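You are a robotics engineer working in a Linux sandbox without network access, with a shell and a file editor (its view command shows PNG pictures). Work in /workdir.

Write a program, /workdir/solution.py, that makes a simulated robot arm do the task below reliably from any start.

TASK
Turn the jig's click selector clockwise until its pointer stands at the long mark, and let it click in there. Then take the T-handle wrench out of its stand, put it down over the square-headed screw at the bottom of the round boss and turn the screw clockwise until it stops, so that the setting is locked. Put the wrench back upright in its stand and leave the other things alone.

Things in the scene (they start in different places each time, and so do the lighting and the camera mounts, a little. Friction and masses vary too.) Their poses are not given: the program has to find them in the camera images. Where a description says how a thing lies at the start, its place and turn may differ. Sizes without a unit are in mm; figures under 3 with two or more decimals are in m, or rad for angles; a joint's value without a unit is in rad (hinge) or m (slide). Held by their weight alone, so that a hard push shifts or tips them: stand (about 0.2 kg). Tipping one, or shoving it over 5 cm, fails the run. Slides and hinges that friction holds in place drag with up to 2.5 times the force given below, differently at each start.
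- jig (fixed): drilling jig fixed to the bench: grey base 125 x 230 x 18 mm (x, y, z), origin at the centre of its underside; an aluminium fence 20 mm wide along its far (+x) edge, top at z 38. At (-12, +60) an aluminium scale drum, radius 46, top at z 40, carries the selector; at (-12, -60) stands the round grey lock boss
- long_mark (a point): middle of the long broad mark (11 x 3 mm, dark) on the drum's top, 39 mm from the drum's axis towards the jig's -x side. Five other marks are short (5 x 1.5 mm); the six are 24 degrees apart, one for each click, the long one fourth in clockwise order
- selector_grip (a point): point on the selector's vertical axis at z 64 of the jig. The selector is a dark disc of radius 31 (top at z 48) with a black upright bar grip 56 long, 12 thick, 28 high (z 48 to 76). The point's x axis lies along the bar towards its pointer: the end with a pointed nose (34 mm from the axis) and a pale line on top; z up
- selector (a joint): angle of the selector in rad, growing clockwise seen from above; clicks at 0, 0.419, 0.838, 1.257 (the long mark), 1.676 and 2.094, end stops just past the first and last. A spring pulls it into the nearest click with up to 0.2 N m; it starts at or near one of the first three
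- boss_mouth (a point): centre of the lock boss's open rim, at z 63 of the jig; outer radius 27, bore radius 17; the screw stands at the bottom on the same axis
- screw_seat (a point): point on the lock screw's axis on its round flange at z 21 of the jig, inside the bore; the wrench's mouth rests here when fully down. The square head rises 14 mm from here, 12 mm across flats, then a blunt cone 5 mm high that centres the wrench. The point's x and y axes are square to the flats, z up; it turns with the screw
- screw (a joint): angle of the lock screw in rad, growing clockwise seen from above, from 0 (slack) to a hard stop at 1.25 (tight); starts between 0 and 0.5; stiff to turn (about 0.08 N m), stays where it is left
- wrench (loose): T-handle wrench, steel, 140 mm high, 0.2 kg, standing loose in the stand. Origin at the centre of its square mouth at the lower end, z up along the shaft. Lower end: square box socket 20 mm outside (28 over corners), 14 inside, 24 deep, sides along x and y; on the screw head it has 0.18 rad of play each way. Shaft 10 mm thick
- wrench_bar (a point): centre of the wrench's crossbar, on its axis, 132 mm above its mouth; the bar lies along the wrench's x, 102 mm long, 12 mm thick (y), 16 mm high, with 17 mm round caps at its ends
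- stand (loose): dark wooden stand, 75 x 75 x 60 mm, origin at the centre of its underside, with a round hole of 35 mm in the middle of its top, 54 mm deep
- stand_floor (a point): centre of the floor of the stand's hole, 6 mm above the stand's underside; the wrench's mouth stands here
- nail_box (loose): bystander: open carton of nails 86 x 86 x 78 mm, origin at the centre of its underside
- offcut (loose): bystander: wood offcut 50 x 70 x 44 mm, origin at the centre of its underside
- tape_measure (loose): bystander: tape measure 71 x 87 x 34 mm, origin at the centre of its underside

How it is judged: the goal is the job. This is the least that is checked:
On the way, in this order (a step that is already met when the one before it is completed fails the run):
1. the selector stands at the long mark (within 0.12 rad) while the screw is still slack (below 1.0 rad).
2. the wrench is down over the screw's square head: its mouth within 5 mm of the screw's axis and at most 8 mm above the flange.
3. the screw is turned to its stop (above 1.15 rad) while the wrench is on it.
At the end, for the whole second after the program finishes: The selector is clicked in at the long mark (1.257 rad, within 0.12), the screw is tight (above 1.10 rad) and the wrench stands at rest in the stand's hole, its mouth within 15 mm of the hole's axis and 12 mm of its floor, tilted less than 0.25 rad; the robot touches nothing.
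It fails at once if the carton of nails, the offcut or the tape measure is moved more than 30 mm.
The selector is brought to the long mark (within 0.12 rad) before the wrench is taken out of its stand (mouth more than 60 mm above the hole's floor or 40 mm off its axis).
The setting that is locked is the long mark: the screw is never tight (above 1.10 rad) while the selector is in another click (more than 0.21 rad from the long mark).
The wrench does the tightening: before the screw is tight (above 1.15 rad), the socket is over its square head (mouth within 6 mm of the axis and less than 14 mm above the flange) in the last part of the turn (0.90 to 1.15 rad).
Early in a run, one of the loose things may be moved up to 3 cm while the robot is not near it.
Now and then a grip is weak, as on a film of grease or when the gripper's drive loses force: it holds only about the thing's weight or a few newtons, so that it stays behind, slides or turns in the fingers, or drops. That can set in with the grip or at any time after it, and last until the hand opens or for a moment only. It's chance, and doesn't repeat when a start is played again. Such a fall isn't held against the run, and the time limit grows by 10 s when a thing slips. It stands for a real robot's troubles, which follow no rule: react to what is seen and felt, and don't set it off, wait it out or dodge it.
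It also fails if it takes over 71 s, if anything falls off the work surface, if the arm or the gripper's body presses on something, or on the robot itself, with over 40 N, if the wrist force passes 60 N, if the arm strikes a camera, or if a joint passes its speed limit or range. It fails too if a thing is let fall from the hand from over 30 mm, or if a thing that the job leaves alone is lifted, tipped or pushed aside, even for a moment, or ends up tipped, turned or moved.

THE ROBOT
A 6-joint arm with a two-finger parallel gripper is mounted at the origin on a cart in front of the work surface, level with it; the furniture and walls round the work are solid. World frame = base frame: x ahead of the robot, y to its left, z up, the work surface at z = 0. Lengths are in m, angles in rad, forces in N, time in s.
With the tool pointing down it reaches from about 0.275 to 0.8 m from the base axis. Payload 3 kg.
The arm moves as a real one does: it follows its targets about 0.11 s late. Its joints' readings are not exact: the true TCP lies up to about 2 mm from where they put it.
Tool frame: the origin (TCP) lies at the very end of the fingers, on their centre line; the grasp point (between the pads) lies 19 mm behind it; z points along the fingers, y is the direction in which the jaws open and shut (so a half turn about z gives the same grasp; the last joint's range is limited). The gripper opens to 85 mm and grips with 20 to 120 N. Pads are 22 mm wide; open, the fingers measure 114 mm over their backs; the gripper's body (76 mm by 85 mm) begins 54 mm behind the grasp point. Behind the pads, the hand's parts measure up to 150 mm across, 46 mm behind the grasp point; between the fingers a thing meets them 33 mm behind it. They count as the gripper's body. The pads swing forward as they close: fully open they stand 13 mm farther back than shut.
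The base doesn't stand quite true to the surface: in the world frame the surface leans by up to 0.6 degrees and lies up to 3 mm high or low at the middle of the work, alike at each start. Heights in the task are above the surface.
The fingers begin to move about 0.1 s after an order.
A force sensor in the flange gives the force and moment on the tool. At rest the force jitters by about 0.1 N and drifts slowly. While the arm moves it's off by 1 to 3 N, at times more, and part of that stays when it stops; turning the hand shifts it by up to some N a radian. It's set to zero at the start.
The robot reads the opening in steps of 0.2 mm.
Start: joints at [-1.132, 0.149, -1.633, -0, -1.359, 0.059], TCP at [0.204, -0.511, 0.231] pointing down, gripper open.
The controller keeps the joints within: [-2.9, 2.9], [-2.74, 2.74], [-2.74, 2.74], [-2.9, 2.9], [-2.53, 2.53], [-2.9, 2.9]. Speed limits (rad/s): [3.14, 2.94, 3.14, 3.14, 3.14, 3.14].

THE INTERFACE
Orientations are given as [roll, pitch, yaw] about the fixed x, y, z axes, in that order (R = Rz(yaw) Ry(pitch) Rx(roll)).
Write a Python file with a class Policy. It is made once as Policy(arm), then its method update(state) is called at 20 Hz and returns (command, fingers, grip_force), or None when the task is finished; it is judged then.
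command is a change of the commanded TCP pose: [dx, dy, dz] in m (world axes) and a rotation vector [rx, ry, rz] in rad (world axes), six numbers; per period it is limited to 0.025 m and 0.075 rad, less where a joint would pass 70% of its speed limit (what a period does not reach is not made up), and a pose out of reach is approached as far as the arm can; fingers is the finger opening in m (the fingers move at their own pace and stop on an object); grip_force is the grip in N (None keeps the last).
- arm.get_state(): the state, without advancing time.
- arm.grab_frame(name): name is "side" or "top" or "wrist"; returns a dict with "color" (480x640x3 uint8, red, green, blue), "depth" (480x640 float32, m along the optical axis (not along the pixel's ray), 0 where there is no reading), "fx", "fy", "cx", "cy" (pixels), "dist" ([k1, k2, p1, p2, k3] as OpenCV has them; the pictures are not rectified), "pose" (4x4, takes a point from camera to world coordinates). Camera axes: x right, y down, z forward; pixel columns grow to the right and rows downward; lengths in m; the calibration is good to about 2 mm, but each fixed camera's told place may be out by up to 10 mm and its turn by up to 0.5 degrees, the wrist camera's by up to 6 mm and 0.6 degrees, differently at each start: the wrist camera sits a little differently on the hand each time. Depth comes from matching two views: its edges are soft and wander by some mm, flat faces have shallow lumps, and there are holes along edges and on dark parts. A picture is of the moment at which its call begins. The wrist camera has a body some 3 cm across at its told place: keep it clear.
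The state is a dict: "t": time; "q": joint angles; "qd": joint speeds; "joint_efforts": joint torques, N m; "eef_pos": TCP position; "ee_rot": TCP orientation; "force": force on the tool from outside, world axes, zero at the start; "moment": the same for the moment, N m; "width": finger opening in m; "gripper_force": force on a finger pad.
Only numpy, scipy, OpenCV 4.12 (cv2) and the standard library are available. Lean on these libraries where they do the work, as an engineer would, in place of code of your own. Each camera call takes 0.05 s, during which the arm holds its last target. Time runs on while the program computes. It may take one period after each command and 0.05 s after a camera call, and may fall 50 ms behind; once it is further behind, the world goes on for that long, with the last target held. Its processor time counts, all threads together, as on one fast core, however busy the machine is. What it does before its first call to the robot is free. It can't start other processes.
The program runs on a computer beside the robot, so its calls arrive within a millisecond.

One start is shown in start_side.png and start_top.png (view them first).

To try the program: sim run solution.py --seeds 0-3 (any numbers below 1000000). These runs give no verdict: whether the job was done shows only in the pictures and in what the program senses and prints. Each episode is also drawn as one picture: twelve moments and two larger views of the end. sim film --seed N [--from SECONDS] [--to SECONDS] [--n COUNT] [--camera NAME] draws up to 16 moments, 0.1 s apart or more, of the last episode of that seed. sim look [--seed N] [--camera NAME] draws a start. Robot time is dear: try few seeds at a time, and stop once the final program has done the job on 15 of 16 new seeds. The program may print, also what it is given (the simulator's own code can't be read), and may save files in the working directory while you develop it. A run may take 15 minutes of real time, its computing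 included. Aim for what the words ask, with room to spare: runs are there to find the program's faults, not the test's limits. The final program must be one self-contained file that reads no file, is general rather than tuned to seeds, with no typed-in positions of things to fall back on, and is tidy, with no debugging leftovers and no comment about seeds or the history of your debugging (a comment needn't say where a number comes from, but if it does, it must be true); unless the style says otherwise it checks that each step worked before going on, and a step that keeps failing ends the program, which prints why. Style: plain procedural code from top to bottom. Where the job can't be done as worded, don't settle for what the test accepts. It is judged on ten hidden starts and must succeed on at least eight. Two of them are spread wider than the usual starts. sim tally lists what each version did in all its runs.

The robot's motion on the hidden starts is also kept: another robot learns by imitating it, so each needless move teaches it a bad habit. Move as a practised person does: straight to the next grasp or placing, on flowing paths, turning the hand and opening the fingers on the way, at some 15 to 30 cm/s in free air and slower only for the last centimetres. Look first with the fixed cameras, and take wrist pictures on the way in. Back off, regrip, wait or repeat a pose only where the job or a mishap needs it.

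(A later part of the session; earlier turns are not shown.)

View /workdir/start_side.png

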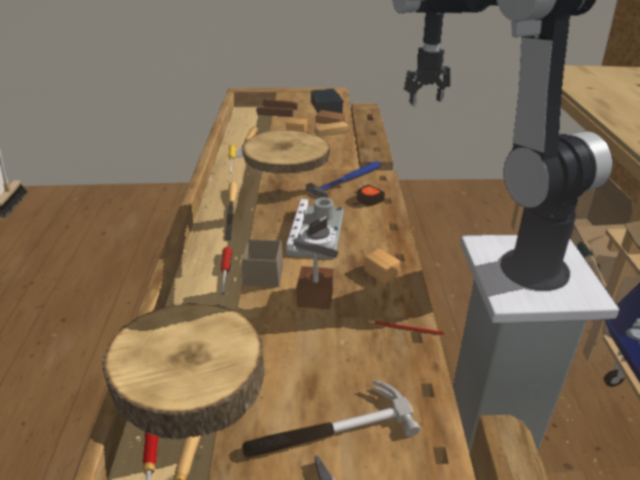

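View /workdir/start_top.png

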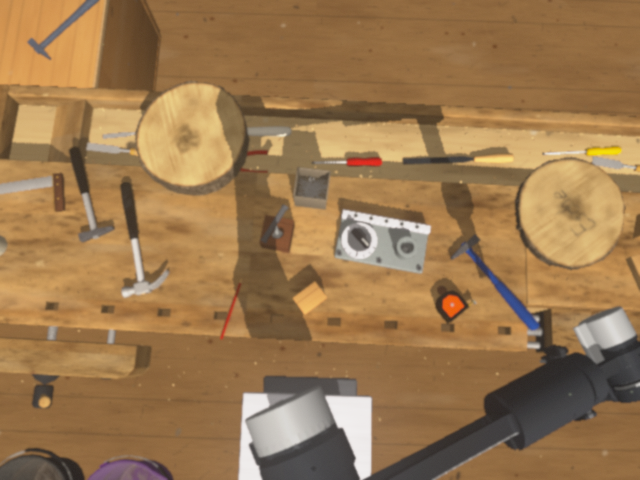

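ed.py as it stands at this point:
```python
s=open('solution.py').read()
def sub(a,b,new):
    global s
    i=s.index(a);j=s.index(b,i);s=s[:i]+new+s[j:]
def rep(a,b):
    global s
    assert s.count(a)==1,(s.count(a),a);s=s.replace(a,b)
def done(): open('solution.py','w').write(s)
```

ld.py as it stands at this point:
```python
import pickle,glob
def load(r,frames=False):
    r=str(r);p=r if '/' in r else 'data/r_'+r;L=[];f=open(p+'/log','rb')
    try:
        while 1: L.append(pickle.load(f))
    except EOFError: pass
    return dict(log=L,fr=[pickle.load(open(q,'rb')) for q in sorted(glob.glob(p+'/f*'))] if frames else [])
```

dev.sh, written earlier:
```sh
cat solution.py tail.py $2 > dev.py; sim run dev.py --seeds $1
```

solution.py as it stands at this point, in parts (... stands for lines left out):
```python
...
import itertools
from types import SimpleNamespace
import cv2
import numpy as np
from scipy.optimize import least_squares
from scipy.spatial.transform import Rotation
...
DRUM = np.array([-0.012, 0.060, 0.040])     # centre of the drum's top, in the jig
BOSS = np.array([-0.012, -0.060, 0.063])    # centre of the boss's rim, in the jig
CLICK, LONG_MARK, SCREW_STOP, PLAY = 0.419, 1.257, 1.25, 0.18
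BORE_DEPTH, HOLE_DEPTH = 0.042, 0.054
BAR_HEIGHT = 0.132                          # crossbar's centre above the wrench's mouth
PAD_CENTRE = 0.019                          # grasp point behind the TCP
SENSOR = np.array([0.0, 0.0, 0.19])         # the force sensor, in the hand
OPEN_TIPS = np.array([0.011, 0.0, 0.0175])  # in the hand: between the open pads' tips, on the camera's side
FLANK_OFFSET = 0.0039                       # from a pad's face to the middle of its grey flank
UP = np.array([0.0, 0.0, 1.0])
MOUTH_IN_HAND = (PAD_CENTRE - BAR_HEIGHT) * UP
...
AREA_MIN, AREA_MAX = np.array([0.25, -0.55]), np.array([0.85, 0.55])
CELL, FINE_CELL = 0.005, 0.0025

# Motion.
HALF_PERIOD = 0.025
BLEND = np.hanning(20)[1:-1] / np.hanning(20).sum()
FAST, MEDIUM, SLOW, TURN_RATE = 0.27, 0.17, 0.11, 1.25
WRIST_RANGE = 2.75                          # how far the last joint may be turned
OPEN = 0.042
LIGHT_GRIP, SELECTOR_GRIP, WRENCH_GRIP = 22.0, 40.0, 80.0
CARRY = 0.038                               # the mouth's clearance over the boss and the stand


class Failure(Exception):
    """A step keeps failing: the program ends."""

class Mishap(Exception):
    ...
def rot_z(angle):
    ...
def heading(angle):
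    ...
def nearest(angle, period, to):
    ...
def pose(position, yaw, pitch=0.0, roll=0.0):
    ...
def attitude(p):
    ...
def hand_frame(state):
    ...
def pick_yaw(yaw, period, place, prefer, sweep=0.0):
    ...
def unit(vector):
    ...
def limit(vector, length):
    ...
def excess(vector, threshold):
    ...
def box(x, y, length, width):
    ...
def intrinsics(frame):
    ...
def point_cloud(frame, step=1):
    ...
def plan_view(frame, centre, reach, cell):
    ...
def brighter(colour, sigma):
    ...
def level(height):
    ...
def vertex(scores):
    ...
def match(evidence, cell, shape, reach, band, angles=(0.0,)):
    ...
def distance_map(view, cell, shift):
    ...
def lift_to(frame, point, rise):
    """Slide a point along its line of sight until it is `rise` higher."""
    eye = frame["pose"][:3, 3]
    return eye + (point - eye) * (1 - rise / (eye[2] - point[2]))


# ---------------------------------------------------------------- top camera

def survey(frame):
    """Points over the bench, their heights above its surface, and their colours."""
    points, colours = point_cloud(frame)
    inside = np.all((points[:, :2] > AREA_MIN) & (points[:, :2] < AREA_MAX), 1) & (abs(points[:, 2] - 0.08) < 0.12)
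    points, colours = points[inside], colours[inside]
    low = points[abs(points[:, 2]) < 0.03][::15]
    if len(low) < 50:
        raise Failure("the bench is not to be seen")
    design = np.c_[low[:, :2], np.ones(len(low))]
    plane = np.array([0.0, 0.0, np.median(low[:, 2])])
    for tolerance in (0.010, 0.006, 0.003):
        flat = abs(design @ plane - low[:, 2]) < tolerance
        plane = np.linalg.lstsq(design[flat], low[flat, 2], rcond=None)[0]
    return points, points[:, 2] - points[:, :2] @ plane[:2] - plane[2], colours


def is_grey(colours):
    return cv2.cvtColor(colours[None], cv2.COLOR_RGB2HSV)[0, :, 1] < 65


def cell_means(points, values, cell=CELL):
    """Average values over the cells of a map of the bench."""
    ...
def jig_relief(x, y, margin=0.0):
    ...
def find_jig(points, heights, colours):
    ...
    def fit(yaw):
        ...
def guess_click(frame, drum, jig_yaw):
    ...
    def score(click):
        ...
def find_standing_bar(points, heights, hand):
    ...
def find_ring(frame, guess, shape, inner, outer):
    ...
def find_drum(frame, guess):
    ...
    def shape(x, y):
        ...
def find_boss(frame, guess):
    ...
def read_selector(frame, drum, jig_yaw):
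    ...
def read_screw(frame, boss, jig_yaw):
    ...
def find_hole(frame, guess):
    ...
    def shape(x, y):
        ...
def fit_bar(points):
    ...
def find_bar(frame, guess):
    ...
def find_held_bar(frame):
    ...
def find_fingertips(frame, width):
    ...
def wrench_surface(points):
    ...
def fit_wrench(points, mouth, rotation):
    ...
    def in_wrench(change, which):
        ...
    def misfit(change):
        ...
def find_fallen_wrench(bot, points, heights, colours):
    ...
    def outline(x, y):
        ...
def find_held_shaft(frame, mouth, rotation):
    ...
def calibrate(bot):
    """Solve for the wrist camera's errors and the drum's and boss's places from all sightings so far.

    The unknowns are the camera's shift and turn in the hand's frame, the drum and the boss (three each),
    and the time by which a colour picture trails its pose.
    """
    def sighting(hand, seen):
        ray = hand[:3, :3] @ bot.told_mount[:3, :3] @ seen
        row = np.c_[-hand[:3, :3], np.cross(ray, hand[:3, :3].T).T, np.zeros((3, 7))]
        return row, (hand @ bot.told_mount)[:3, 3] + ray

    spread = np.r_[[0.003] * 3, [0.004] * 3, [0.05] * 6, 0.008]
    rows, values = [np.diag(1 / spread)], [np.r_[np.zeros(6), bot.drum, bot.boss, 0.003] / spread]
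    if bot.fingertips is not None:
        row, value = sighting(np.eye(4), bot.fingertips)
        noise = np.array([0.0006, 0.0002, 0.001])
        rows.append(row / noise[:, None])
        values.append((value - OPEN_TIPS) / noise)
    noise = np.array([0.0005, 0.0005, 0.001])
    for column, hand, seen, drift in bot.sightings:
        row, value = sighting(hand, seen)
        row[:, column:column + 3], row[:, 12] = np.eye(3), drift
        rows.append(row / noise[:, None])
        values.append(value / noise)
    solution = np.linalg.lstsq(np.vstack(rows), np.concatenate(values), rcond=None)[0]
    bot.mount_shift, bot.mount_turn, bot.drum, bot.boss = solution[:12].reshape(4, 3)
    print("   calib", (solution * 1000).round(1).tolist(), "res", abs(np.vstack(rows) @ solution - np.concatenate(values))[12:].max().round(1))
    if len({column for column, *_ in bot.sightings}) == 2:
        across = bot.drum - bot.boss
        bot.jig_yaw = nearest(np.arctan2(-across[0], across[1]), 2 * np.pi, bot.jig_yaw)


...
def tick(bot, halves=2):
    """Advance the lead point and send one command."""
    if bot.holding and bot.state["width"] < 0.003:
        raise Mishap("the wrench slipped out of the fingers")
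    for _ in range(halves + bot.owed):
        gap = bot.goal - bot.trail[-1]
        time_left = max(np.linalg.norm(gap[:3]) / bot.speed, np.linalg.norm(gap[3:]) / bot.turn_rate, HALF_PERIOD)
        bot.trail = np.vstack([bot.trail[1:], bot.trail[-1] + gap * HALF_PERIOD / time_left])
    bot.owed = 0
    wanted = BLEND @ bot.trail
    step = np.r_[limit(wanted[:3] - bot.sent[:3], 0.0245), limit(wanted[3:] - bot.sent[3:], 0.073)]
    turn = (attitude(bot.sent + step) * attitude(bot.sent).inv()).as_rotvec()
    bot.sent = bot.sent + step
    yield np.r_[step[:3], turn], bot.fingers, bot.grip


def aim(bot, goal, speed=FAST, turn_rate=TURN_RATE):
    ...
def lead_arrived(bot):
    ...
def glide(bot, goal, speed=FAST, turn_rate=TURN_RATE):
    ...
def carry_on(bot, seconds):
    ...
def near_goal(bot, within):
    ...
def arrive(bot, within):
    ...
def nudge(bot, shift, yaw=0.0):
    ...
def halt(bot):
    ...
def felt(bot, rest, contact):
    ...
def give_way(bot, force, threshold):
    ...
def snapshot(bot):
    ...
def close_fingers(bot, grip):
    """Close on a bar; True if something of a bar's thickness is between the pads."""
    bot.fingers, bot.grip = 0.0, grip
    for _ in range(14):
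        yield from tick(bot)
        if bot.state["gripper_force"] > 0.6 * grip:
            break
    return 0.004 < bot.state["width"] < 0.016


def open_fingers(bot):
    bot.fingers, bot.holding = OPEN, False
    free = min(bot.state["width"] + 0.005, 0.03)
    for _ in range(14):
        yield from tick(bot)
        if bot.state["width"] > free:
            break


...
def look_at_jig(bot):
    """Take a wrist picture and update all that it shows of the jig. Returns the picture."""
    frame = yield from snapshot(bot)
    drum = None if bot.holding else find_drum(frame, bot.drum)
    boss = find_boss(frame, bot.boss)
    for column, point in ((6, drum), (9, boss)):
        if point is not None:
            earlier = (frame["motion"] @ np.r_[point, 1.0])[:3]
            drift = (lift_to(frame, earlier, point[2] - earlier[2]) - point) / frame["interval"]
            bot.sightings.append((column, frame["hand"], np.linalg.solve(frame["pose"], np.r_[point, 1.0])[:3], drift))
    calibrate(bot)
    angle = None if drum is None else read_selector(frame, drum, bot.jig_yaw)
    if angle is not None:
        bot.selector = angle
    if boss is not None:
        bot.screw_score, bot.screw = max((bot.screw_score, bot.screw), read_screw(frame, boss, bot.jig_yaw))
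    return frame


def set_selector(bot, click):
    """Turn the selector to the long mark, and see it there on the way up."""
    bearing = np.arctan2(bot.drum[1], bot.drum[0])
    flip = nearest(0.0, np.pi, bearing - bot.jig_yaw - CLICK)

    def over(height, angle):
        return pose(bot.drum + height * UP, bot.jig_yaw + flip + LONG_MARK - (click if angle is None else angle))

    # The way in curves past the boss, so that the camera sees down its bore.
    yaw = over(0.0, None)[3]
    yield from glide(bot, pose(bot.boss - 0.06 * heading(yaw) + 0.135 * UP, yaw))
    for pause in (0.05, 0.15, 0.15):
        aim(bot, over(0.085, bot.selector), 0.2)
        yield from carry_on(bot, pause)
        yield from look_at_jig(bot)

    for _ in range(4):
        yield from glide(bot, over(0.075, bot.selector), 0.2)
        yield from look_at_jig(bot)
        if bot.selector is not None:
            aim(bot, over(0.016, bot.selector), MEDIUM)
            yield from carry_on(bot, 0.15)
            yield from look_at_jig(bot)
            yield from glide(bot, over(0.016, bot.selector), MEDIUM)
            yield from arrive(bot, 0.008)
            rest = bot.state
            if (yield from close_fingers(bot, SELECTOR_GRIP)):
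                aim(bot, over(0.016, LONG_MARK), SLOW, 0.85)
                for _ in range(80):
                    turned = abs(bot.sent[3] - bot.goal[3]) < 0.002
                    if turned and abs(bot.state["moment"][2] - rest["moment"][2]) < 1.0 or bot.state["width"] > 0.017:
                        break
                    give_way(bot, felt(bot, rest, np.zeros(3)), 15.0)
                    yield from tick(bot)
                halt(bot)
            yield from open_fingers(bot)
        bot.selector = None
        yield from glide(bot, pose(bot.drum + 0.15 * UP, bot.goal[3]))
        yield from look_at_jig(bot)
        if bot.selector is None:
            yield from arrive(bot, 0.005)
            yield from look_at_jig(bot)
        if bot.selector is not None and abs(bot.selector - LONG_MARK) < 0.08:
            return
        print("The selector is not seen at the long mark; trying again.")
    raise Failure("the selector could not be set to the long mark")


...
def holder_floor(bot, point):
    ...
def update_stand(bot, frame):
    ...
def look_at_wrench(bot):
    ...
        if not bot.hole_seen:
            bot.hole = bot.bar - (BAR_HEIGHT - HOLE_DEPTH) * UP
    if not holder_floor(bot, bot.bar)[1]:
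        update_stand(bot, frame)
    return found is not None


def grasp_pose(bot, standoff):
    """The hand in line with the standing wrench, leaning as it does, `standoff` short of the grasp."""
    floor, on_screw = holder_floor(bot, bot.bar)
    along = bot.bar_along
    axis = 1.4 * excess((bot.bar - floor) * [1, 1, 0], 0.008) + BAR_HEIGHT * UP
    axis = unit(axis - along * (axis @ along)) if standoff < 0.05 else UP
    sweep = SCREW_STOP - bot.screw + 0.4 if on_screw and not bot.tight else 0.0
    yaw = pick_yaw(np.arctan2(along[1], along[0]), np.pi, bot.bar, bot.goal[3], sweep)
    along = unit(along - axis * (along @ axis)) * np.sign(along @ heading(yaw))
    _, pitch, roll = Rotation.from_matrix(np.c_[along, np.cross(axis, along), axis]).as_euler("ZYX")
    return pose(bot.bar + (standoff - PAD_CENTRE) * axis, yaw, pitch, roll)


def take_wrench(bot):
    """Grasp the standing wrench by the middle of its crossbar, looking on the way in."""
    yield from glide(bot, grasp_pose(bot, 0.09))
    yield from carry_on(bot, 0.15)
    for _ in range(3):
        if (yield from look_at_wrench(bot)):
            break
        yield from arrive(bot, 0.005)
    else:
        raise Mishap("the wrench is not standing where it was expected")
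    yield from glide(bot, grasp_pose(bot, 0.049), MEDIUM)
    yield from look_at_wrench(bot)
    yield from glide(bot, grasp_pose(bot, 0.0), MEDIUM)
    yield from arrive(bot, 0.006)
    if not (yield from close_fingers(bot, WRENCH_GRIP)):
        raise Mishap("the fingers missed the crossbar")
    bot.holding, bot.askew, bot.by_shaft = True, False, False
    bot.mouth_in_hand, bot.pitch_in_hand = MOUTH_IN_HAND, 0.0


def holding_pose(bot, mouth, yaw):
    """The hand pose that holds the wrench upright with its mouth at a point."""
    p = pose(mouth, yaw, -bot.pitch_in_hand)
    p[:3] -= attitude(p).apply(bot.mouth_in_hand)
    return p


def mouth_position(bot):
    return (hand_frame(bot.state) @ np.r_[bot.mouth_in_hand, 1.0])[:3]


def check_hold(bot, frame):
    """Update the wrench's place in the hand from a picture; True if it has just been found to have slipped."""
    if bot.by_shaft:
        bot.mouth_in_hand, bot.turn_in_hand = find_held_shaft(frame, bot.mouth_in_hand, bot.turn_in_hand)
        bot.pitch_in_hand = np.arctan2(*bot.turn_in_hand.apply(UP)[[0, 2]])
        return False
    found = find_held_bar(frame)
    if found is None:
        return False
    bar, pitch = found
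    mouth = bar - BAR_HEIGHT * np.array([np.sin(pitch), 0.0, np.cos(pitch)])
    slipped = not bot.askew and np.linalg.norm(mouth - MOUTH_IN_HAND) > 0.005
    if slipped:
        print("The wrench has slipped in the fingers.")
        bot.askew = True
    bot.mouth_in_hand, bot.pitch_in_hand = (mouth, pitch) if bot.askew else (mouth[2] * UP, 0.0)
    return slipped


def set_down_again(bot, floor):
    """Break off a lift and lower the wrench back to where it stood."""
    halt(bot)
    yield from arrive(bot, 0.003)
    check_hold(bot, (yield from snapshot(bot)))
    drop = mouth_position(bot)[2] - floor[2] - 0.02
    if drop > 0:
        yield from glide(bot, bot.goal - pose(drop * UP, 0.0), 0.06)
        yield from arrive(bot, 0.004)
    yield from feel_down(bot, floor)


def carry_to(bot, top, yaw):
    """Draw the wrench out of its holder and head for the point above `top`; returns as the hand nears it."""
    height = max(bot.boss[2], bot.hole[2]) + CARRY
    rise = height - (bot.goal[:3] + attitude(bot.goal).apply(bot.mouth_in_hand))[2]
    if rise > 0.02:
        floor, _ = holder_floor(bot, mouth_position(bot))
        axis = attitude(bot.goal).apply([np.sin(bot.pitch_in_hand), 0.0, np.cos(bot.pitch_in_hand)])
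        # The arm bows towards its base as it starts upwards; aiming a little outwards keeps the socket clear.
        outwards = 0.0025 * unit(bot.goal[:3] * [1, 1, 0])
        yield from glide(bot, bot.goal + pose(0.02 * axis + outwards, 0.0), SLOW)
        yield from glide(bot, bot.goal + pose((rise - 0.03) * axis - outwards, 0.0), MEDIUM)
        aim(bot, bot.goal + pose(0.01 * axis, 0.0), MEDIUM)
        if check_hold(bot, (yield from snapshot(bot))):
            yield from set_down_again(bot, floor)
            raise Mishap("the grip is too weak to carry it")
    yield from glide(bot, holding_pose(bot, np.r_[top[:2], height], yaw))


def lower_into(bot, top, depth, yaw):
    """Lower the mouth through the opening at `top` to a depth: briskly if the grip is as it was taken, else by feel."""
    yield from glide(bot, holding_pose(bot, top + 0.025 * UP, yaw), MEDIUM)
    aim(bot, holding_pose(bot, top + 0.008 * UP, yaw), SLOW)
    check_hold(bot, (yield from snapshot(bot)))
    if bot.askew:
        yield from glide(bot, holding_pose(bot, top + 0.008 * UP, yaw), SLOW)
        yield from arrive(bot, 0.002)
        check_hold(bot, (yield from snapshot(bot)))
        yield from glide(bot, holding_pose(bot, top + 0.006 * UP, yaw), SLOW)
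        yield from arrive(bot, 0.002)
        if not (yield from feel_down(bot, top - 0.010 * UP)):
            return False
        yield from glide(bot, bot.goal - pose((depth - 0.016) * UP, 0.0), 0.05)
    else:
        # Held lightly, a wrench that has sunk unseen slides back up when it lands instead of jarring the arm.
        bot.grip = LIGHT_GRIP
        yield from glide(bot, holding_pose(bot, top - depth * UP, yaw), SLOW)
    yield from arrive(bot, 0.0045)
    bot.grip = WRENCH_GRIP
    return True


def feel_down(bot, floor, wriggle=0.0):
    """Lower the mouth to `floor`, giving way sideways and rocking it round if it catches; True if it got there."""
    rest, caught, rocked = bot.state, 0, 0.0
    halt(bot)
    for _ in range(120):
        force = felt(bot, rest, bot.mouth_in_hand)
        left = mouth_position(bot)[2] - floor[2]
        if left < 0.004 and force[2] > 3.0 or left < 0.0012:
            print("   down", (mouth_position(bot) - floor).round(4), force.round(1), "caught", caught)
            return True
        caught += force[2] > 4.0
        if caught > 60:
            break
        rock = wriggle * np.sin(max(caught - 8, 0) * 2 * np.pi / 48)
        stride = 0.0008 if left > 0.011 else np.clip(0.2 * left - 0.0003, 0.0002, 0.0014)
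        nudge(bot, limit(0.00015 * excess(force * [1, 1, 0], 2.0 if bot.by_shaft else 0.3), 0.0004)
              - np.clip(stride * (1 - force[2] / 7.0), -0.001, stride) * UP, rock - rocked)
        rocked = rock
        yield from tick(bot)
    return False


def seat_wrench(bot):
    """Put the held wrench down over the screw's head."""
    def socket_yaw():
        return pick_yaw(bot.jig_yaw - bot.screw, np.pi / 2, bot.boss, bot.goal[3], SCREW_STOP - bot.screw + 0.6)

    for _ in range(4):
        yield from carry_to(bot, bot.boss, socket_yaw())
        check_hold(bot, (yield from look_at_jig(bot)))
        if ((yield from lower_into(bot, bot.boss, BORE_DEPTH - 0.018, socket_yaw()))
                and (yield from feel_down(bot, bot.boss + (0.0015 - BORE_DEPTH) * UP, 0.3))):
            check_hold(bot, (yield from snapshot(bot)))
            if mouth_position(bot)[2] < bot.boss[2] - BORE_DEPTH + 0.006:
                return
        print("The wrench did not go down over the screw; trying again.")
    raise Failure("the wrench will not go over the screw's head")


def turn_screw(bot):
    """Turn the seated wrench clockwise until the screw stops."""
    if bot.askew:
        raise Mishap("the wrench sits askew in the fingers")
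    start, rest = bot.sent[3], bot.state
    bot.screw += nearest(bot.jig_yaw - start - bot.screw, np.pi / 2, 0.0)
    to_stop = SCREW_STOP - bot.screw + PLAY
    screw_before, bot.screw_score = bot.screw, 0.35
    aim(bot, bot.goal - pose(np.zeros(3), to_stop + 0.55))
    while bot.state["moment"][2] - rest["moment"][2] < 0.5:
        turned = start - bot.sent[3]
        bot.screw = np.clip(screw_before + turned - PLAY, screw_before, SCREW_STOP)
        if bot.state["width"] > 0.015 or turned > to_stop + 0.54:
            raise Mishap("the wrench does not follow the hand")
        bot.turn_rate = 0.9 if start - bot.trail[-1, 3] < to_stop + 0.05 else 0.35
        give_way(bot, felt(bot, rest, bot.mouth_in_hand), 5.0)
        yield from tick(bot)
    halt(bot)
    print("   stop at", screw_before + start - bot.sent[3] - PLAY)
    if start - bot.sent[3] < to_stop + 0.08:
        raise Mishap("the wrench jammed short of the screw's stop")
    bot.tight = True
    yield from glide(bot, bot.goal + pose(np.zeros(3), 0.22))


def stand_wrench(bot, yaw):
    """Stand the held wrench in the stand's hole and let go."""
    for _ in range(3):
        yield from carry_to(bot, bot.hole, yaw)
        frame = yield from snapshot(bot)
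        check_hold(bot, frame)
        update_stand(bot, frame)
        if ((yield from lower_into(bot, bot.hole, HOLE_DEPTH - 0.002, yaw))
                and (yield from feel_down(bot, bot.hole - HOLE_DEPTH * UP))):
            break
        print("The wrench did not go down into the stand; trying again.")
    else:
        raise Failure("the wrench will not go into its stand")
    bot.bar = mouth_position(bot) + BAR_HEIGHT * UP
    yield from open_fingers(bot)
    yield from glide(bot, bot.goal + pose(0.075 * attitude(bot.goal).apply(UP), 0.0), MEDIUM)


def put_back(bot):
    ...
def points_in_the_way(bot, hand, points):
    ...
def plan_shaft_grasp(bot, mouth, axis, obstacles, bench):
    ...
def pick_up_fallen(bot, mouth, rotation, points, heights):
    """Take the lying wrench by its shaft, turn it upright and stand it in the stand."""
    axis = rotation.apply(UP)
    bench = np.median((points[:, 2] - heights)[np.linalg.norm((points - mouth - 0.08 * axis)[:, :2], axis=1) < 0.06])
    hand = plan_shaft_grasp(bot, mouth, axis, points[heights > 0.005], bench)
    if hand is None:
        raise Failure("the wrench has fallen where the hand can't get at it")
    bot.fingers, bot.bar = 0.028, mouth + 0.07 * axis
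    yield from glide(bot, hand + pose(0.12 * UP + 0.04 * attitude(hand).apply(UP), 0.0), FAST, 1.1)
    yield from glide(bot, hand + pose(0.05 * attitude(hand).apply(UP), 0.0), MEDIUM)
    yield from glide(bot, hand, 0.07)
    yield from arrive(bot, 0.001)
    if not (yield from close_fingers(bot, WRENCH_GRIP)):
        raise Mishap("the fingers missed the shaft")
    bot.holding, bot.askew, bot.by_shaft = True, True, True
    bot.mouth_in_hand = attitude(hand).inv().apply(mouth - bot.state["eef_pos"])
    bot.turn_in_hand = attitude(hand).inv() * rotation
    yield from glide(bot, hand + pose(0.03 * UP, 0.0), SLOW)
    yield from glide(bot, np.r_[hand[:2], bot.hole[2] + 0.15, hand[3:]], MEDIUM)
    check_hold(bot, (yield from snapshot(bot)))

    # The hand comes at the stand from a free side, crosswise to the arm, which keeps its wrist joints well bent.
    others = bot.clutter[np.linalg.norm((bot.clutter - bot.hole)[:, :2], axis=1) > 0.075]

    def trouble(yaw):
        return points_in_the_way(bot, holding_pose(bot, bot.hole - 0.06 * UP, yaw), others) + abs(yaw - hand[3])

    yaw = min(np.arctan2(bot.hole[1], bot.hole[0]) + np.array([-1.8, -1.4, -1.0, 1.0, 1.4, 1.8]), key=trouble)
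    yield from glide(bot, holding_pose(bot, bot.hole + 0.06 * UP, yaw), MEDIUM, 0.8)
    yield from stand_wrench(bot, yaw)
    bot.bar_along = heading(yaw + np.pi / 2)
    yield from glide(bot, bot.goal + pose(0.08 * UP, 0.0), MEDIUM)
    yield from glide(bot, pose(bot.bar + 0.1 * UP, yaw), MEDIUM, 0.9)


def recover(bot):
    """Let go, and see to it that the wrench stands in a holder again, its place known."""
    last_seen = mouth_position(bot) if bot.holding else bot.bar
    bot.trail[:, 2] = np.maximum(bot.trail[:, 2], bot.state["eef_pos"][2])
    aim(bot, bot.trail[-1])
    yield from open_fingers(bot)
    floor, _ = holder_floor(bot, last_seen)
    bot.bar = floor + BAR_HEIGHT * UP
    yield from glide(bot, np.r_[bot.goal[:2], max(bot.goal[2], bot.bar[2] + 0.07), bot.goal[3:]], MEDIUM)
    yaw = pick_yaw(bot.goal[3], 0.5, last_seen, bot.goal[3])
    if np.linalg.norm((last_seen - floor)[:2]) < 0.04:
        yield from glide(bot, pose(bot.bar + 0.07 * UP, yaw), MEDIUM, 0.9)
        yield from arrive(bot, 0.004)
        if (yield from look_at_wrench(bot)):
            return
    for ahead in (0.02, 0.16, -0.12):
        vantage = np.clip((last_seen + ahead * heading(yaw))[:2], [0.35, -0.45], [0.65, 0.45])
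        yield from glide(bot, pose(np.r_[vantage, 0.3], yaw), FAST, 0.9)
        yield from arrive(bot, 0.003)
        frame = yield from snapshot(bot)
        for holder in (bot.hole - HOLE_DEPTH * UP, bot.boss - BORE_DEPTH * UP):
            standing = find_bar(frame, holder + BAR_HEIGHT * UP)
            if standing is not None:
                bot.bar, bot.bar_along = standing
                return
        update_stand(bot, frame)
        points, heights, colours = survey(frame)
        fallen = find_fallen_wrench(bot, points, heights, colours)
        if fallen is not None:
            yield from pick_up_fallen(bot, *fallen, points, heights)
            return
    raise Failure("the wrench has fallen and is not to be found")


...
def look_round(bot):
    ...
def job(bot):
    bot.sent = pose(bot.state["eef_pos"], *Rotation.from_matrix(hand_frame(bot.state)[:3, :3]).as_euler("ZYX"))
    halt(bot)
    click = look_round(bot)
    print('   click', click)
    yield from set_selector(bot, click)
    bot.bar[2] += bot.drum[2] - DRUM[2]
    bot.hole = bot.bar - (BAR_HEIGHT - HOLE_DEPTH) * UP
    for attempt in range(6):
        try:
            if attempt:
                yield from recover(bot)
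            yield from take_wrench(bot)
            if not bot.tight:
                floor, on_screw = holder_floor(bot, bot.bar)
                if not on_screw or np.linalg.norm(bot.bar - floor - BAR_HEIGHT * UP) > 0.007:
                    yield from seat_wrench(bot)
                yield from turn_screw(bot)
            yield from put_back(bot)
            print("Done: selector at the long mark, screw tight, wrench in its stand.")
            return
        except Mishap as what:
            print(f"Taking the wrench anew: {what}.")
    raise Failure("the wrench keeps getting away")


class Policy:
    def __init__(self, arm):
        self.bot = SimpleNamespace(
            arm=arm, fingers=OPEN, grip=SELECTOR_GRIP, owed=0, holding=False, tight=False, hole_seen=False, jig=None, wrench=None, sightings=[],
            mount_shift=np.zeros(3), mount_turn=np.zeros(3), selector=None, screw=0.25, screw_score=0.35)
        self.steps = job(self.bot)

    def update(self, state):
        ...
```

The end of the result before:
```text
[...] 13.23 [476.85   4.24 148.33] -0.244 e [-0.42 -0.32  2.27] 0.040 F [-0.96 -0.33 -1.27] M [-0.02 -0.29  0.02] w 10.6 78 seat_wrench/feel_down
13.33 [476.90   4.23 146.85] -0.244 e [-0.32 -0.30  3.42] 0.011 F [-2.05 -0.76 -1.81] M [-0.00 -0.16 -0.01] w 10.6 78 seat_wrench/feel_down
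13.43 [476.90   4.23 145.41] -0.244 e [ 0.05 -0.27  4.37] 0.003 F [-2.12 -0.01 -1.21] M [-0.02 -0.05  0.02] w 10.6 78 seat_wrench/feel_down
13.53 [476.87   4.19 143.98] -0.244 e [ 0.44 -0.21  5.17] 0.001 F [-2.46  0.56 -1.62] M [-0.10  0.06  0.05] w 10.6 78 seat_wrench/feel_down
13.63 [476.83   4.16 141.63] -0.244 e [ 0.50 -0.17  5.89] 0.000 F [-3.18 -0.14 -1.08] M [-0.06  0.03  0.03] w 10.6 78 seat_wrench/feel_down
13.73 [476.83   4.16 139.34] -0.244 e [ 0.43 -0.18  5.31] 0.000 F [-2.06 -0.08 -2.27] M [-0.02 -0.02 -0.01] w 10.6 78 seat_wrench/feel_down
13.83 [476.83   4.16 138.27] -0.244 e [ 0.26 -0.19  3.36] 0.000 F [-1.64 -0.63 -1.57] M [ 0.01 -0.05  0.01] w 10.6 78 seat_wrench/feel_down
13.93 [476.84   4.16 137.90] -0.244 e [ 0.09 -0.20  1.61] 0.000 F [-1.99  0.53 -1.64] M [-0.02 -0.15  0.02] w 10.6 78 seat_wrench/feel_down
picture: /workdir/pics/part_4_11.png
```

```bash
cd /workdir; cat > e10.py <<'E'
from ed import *
import ed
sub("def survey(","def is_grey",'''def bench_plane(points):
    """The bench's surface as z = a x + b y + c, or None if too little of it is among the points."""
    low = points[abs(points[:, 2]) < 0.03]
    low = low[::len(low) // 4000 + 1]
    if len(low) < 200:
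        return None
    design = np.c_[low[:, :2], np.ones(len(low))]
    plane = np.array([0.0, 0.0, np.median(low[:, 2])])
    for tolerance in (0.010, 0.006, 0.003):
        flat = abs(design @ plane - low[:, 2]) < tolerance
        plane = np.linalg.lstsq(design[flat], low[flat, 2], rcond=None)[0]
    return plane


def survey(frame):
    """Points over the bench, their heights above its surface, and their colours."""
    points, colours = point_cloud(frame)
    inside = np.all((points[:, :2] > AREA_MIN) & (points[:, :2] < AREA_MAX), 1) & (abs(points[:, 2] - 0.08) < 0.12)
    points, colours = points[inside], colours[inside]
    plane = bench_plane(points)
    if plane is None:
        raise Failure("the bench is not to be seen")
    return points, points[:, 2] - points[:, :2] @ plane[:2] - plane[2], colours


''')
rep("    noise = np.array([0.0005, 0.0005, 0.001])\n    for column, hand, seen, drift in bot.sightings:\n","    for column, hand, seen, drift in bot.sightings:\n        noise = np.array([0.0003, 0.0003, 0.001]) + 0.0015 * np.linalg.norm(drift)\n")
rep("        bot.screw_score, bot.screw = max((bot.screw_score, bot.screw), read_screw(frame, boss, bot.jig_yaw))\n",'''        score, angle = read_screw(frame, boss, bot.jig_yaw)
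        weight = max(score - 0.38, 0.0) ** 2
        bot.screw_weight += weight
        bot.screw += (np.clip(angle, 0.0, SCREW_STOP) - bot.screw) * weight / bot.screw_weight
    plane = bench_plane(point_cloud(frame, 8)[0])
    if plane is not None:
        bot.bench_slopes.append(np.clip(plane[:2], -0.015, 0.015))
''')
rep("screw_before, bot.screw_score = bot.screw, 0.35","screw_before, bot.screw_weight = bot.screw, 0.001")
rep("screw_score=0.35)","screw_weight=0.001,\n            bench_slopes=[], wary=False)")
sub("def grasp_pose(","def holding_pose",'''def grasp_pose(bot, standoff):
    """The hand in line with the standing wrench, `standoff` short of the grasp, at the yaw nearest its present one."""
    floor, _ = holder_floor(bot, bot.bar)
    along, lean = bot.bar_along, excess((bot.bar - floor) * [1, 1, 0], 0.008)
    axis = unit(np.r_[-np.mean(bot.bench_slopes, 0), 1.0])
    if standoff < 0.05 and (lean.any() or abs(along[2]) > 0.07):
        axis = 1.4 * lean + BAR_HEIGHT * UP
        axis = unit(axis - along * (axis @ along))
    along = unit(along - axis * (along @ axis)) * np.copysign(1.0, along @ heading(bot.goal[3]))
    yaw, pitch, roll = Rotation.from_matrix(np.c_[along, np.cross(axis, along), axis]).as_euler("ZYX")
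    return pose(bot.bar + (standoff - PAD_CENTRE) * axis, nearest(yaw, 2 * np.pi, bot.goal[3]), pitch, roll)


def take_wrench(bot):
    """Grasp the standing wrench by the middle of its crossbar, looking on the way in."""
    will_turn = holder_floor(bot, bot.bar)[1] and not bot.tight
    yaw = pick_yaw(np.arctan2(bot.bar_along[1], bot.bar_along[0]), np.pi, bot.bar, bot.goal[3],
                   SCREW_STOP - bot.screw + 0.4 if will_turn else 0.0)
    yield from glide(bot, pose(bot.bar + 0.071 * UP, yaw))
    yield from carry_on(bot, 0.15)
    for _ in range(3):
        if (yield from look_at_wrench(bot)):
            break
        yield from arrive(bot, 0.005)
    else:
        raise Mishap("the wrench is not standing where it was expected")
    yield from glide(bot, grasp_pose(bot, 0.049), MEDIUM)
    yield from look_at_wrench(bot)
    yield from glide(bot, grasp_pose(bot, 0.0), MEDIUM)
    yield from arrive(bot, 0.006)
    if not (yield from close_fingers(bot, WRENCH_GRIP)):
        raise Mishap("the fingers missed the crossbar")
    bot.holding, bot.wary, bot.askew, bot.by_shaft = True, False, False, False
    bot.mouth_in_hand, bot.pitch_in_hand = MOUTH_IN_HAND, 0.0
    # The pitch that the camera would read now is the zero against which a slip is measured.
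    along = attitude(bot.goal).inv().apply(bot.bar_along)
    bot.pitch_zero = -np.arctan(along[2] / along[0])


''')
rep("    bar, pitch = found\n","    bar, pitch = found[0], found[1] - bot.pitch_zero\n")
rep("> 0.005\n    if slipped:","> 0.006\n    if slipped:")
rep("        bot.askew = True\n    bot.mouth","        bot.askew = bot.wary = True\n    bot.mouth")
rep("bot.holding, bot.askew, bot.by_shaft = True, True, True","bot.holding = bot.wary = bot.askew = bot.by_shaft = True")
rep('''        raise Mishap("the wrench slipped out of the fingers")
''','''        raise Mishap("the wrench slipped out of the fingers")
    bot.wary |= bot.holding and grip_sags(bot)
''')
rep("def tick(",'''def grip_sags(bot):
    return bot.state["gripper_force"] < 0.85 * bot.grip


def tick(''')
rep('''    for _ in range(14):
        yield from tick(bot)
        if bot.state["gripper_force"] > 0.6 * grip:
''','''    for _ in range(12):
        yield from tick(bot)
        if not grip_sags(bot):
''')
rep("        if check_hold(bot, (yield from snapshot(bot))):\n            yield from set_down","        if check_hold(bot, (yield from snapshot(bot))):\n            yield from set_down")
sub("def lower_into(","def seat_wrench",'''def lower_into(bot, top, depth, yaw):
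    """Lower the mouth briskly to a depth in the opening at `top`; after any sign of a weak grip, only up to it."""
    yield from glide(bot, holding_pose(bot, top + 0.025 * UP, yaw), MEDIUM)
    aim(bot, holding_pose(bot, top + 0.012 * UP, yaw), SLOW)
    check_hold(bot, (yield from snapshot(bot)))
    if not bot.wary:
        aim(bot, holding_pose(bot, top - depth * UP, yaw), SLOW)
        for _ in range(30):
            if near_goal(bot, 0.0045):
                return
            yield from tick(bot)
            if bot.wary:
                stop_sinking(bot)
                break
    yield from arrive(bot, 0.003)
    check_hold(bot, (yield from snapshot(bot)))
    if mouth_position(bot)[2] > top[2]:
        yield from glide(bot, holding_pose(bot, top + 0.005 * UP, yaw), SLOW)
        yield from arrive(bot, 0.003)


def feel_down(bot, floor, wriggle=0.0):
    """Lower the mouth to `floor`, giving way sideways and rocking it round if it catches; True if it got there."""
    rest, caught, rocked = bot.state, 0, 0.0
    halt(bot)
    for _ in range(200):
        force = felt(bot, rest, bot.mouth_in_hand)
        left = mouth_position(bot)[2] - floor[2]
        if left < 0.004 and force[2] > 3.0 or left < 0.0012:
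            print("   down", (mouth_position(bot) - floor).round(4), force.round(1), "caught", caught)
            return True
        if force[2] > 4.0:
            caught += 1
            if caught == 6 and bot.wary:
                check_hold(bot, (yield from snapshot(bot)))
            if caught > (80 if wriggle else 30):
                break
        rock = wriggle * np.sin(max(caught - 10, 0) * 2 * np.pi / 48)
        stride = 0.0008 if left > 0.011 else np.clip(0.2 * left - 0.0003, 0.0002, 0.0014)
        sink = stride * np.clip(1 - force[2] / 7.0, 0, 1) - 0.0005 * (force[2] > 20.0)
        slack = 2.5 if left < 0.011 or bot.by_shaft else 0.3
        nudge(bot, limit(0.00025 * excess(force * [1, 1, 0], slack), 0.0004) - sink * UP, rock - rocked)
        rocked = rock
        yield from tick(bot)
    return False


''')
sub("    def socket_yaw():","            check_hold(bot, (yield from snapshot",'''    for _ in range(4):
        yaw = pick_yaw(bot.jig_yaw - bot.screw, np.pi / 2, bot.boss, bot.goal[3], SCREW_STOP - bot.screw + 0.6)
        yield from carry_to(bot, bot.boss, yaw)
        check_hold(bot, (yield from look_at_jig(bot)))
        yield from lower_into(bot, bot.boss, BORE_DEPTH - 0.018, nearest(bot.jig_yaw - bot.screw, np.pi / 2, yaw))
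        if (yield from feel_down(bot, bot.boss + (0.0015 - BORE_DEPTH) * UP, 0.3)):
''')
rep('''        if ((yield from lower_into(bot, bot.hole, HOLE_DEPTH - 0.002, yaw))
                and (yield from feel_down(bot, bot.hole - HOLE_DEPTH * UP))):
''','''        yield from lower_into(bot, bot.hole, HOLE_DEPTH - 0.002, yaw)
        if (yield from feel_down(bot, bot.hole - HOLE_DEPTH * UP)):
''')
rep('''    bot.trail[:, 2] = np.maximum(bot.trail[:, 2], bot.state["eef_pos"][2])
    aim(bot, bot.trail[-1])
''','''    stop_sinking(bot)
''')
rep("def felt(",'''def stop_sinking(bot):
    """Break off a descent at once; any other motion runs out smoothly."""
    bot.trail[:, 2] = np.maximum(bot.trail[:, 2], bot.state["eef_pos"][2])
    bot.goal = bot.trail[-1].copy()


def felt(''')
rep("LIGHT_GRIP, SELECTOR_GRIP, WRENCH_GRIP = 22.0, 40.0, 80.0","SELECTOR_GRIP, WRENCH_GRIP = 40.0, 80.0")
done()
E
python3 e10.py; python3 - <<'E'
from ld import *;import glob,itertools
for p in glob.glob('data/r_*'):
    L=load(p)['log']
    for k,g in itertools.groupby(L,lambda l:5<l[0]['gripper_force']<70 and 'set_selector' not in l[2]):
        g=list(g)
        if k and len(g)>2: print(p,round(g[0][0]['t'],2),round(g[-1][0]['t'],2),g[0][2][1:],[round(l[0]['gripper_force']) for l in g[:8]])
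E
sh dev.sh 15,16,17,18 | grep -vE "ring|drawn|calib|hole s|selector 0"
```

```text
data/r_4871 15.39 15.59 ['recover', 'pick_up_fallen', 'glide', 'tick'] [51, 45, 44, 42, 39]
data/r_4871 34.21 34.46 ['take_wrench', 'glide', 'tick'] [10, 14, 18, 22, 27, 32]
data/r_4289 13.94 18.24 ['seat_wrench', 'feel_down', 'tick'] [30, 27, 26, 26, 26, 26, 26, 26]
data/r_1507 29.61 36.91 ['seat_wrench', 'carry_to', 'carry_on', 'tick'] [63, 58, 57, 57, 57, 57, 57, 57]
seed 15: ran (19.69 s, 0.09 s of it while the program computed)
  peaks (forces smoothed over 0.04 s; joint_speed as a share of its limit): {'wrist_N': 28.31, 'joint_speed': 0.51}
  printed:
    /workdir/data/r_7012
     0.00    click 0.838
     2.39    screw 0.50 -0.038
     2.64    screw 0.46 0.025
     2.89    screw 0.38 0.063
     7.04    bar [ 0.483  -0.1496  0.1402] [ 0.792 -0.61  -0.025] 0.0975
     7.39    bar [ 0.4826 -0.1499  0.1403] [ 0.804 -0.594 -0.025] 0.1004
     9.04    held [0.0005 0.     0.0188] 0.012
     9.69    held [ 0.0006 -0.0004  0.0187] 0.007
     9.89    held [0.0006 0.0003 0.0186] 0.011
    11.89    down [ 0.0003 -0.0003  0.0012] [-0.1  0.   1. ] caught 0
    11.94    held [0.0006 0.0003 0.0186] -0.004
    14.39    stop at 1.5061236975934758
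    15.14    held [ 0.0006 -0.0001  0.0186] 0.004
    15.79    held [ 0.0007 -0.0001  0.0186] 0.002
    15.99    held [0.0005 0.0003 0.0186] 0.005
    17.34    down [ 0.0006 -0.0008  0.0019] [-0.7  0.1  4.4] caught 0
    18.34    bar [ 0.4831 -0.1494  0.1406] [ 0.252 -0.968 -0.021] 0.1014
    18.34 Done: selector at the long mark, screw tight, wrench in its stand.
seed 16: ran (20.17 s, 0.12 s of it while the program computed)
  peaks (forces smoothed over 0.04 s; joint_speed as a share of its limit): {'wrist_N': 23.36, 'joint_speed': 0.33}
  printed:
    /workdir/data/r_5795
     0.00    click 0.838
     1.52    screw 0.75 0.488
     1.77    screw 0.66 0.498
     2.02    screw 0.72 0.474
     6.38    bar [0.5699 0.1121 0.1398] [ 0.788 -0.616 -0.008] 0.1005
     6.72    bar [0.5699 0.113  0.14  ] [ 0.765 -0.644 -0.018] 0.101
     8.38    held [ 0.0004 -0.      0.0195] 0.009
     9.97    screw 0.69 0.467
     9.97    held [-0.0001  0.0002  0.0192] 0.004
    10.18    held [0.0001 0.0004 0.0193] 0.010
    12.07    down [ 0.0002 -0.0003  0.0012] [-0.1 -0.1  0.9] caught 0
    12.12    held [ 0.0004 -0.0001  0.0192] 0.008
    13.97    stop at 1.4839420886069243
    14.72    held [ 0.     -0.      0.0193] 0.009
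    16.32    held [0.0001 0.0005 0.0191] -0.001
    16.52    held [ 0.0002 -0.0002  0.0192] 0.006
    17.88    down [ 0.0007 -0.0001  0.0019] [-0.5 -0.4  4.6] caught 0
    18.82    bar [0.57   0.1125 0.1404] [ 0.852 -0.523 -0.014] 0.1014
    18.82 Done: selector at the long mark, screw tight, wrench in its stand.
seed 17: ran (22.65 s, 0.1 s of it while the program computed)
  peaks (forces smoothed over 0.04 s; joint_speed as a share of its limit): {'wrist_N': 16.8, 'joint_speed': 0.3}
  printed:
    /workdir/data/r_3834
     0.00    click 0.838
     3.00    screw 0.68 0.396
     3.25    screw 0.70 0.406
     3.50    screw 0.73 0.417
     8.60    bar [ 0.4299 -0.2234  0.1415] [ 0.468 -0.883 -0.016] 0.1003
     8.95    bar [ 0.4292 -0.2243  0.1415] [ 0.481 -0.877 -0.011] 0.0997
    10.60    held [-0.0006  0.0002  0.0177] -0.002
    12.15    held [-0.0005 -0.      0.0178] 0.004
    12.35    held [-0.0005 -0.0001  0.0178] -0.002
    14.25    down [ 0.0002 -0.0003  0.0011] [ 0.2 -0.2  0.4] caught 0
    14.30    held [-0.0006 -0.0001  0.0176] -0.003
    16.35    stop at 1.5347875366485195
    17.10    held [-0.0007 -0.      0.0178] 0.007
    18.65    held [-0.0009 -0.0003  0.0179] 0.008
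    18.85    held [-0.0007 -0.      0.0179] 0.009
    20.30    down [ 0.0003 -0.0004  0.0011] [ 0.  -0.   1.6] caught 0
    21.30    bar [ 0.4263 -0.2222  0.1416] [0.017 1.    0.004] 0.1006
    21.30 Done: selector at the long mark, screw tight, wrench in its stand.
seed 18: ran (26.16 s, 0.11 s of it while the program computed)
  peaks (forces smoothed over 0.04 s; joint_speed as a share of its limit): {'wrist_N': 23.82, 'joint_speed': 0.33}
  printed:
    /workdir/data/r_3097
     0.00    click 0.838
     2.11    screw 0.55 0.483
     6.51    bar [0.5078 0.1878 0.1417] [ 0.978  0.208 -0.012] 0.1004
     6.86    bar [0.5075 0.1883 0.1415] [ 0.978  0.21  -0.013] 0.1018
     8.51    held [0.0001 0.0002 0.0153] -0.002
    10.16    held [0.0004 0.0001 0.0152] -0.007
    10.36    held [0.0002 0.0003 0.0151] -0.004
    10.91    held [0.0003 0.0004 0.0154] 0.008
    14.51    down [ 0.0002 -0.0002  0.0011] [-0.  -0.   0.4] caught 0
    14.56    held [0.0005 0.0001 0.0152] -0.002
    16.56    stop at 1.5307897428991792
    17.31    held [ 0.0003 -0.0002  0.0153] -0.003
    18.96    held [ 0.0006 -0.0001  0.0152] -0.001
    19.16    held [0.0002 0.     0.0153] 0.004
    19.71    held [0.0003 0.0004 0.0153] 0.002
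    23.81    down [-0.0001  0.0001  0.0015] [-0.1 -0.3  4.7] caught 0
    24.81    bar [0.5087 0.1884 0.1416] [ 0.968 -0.249 -0.01 ] 0.1017
    24.81 Done: selector at the long mark, screw tight, wrench in its stand.
4 run
```

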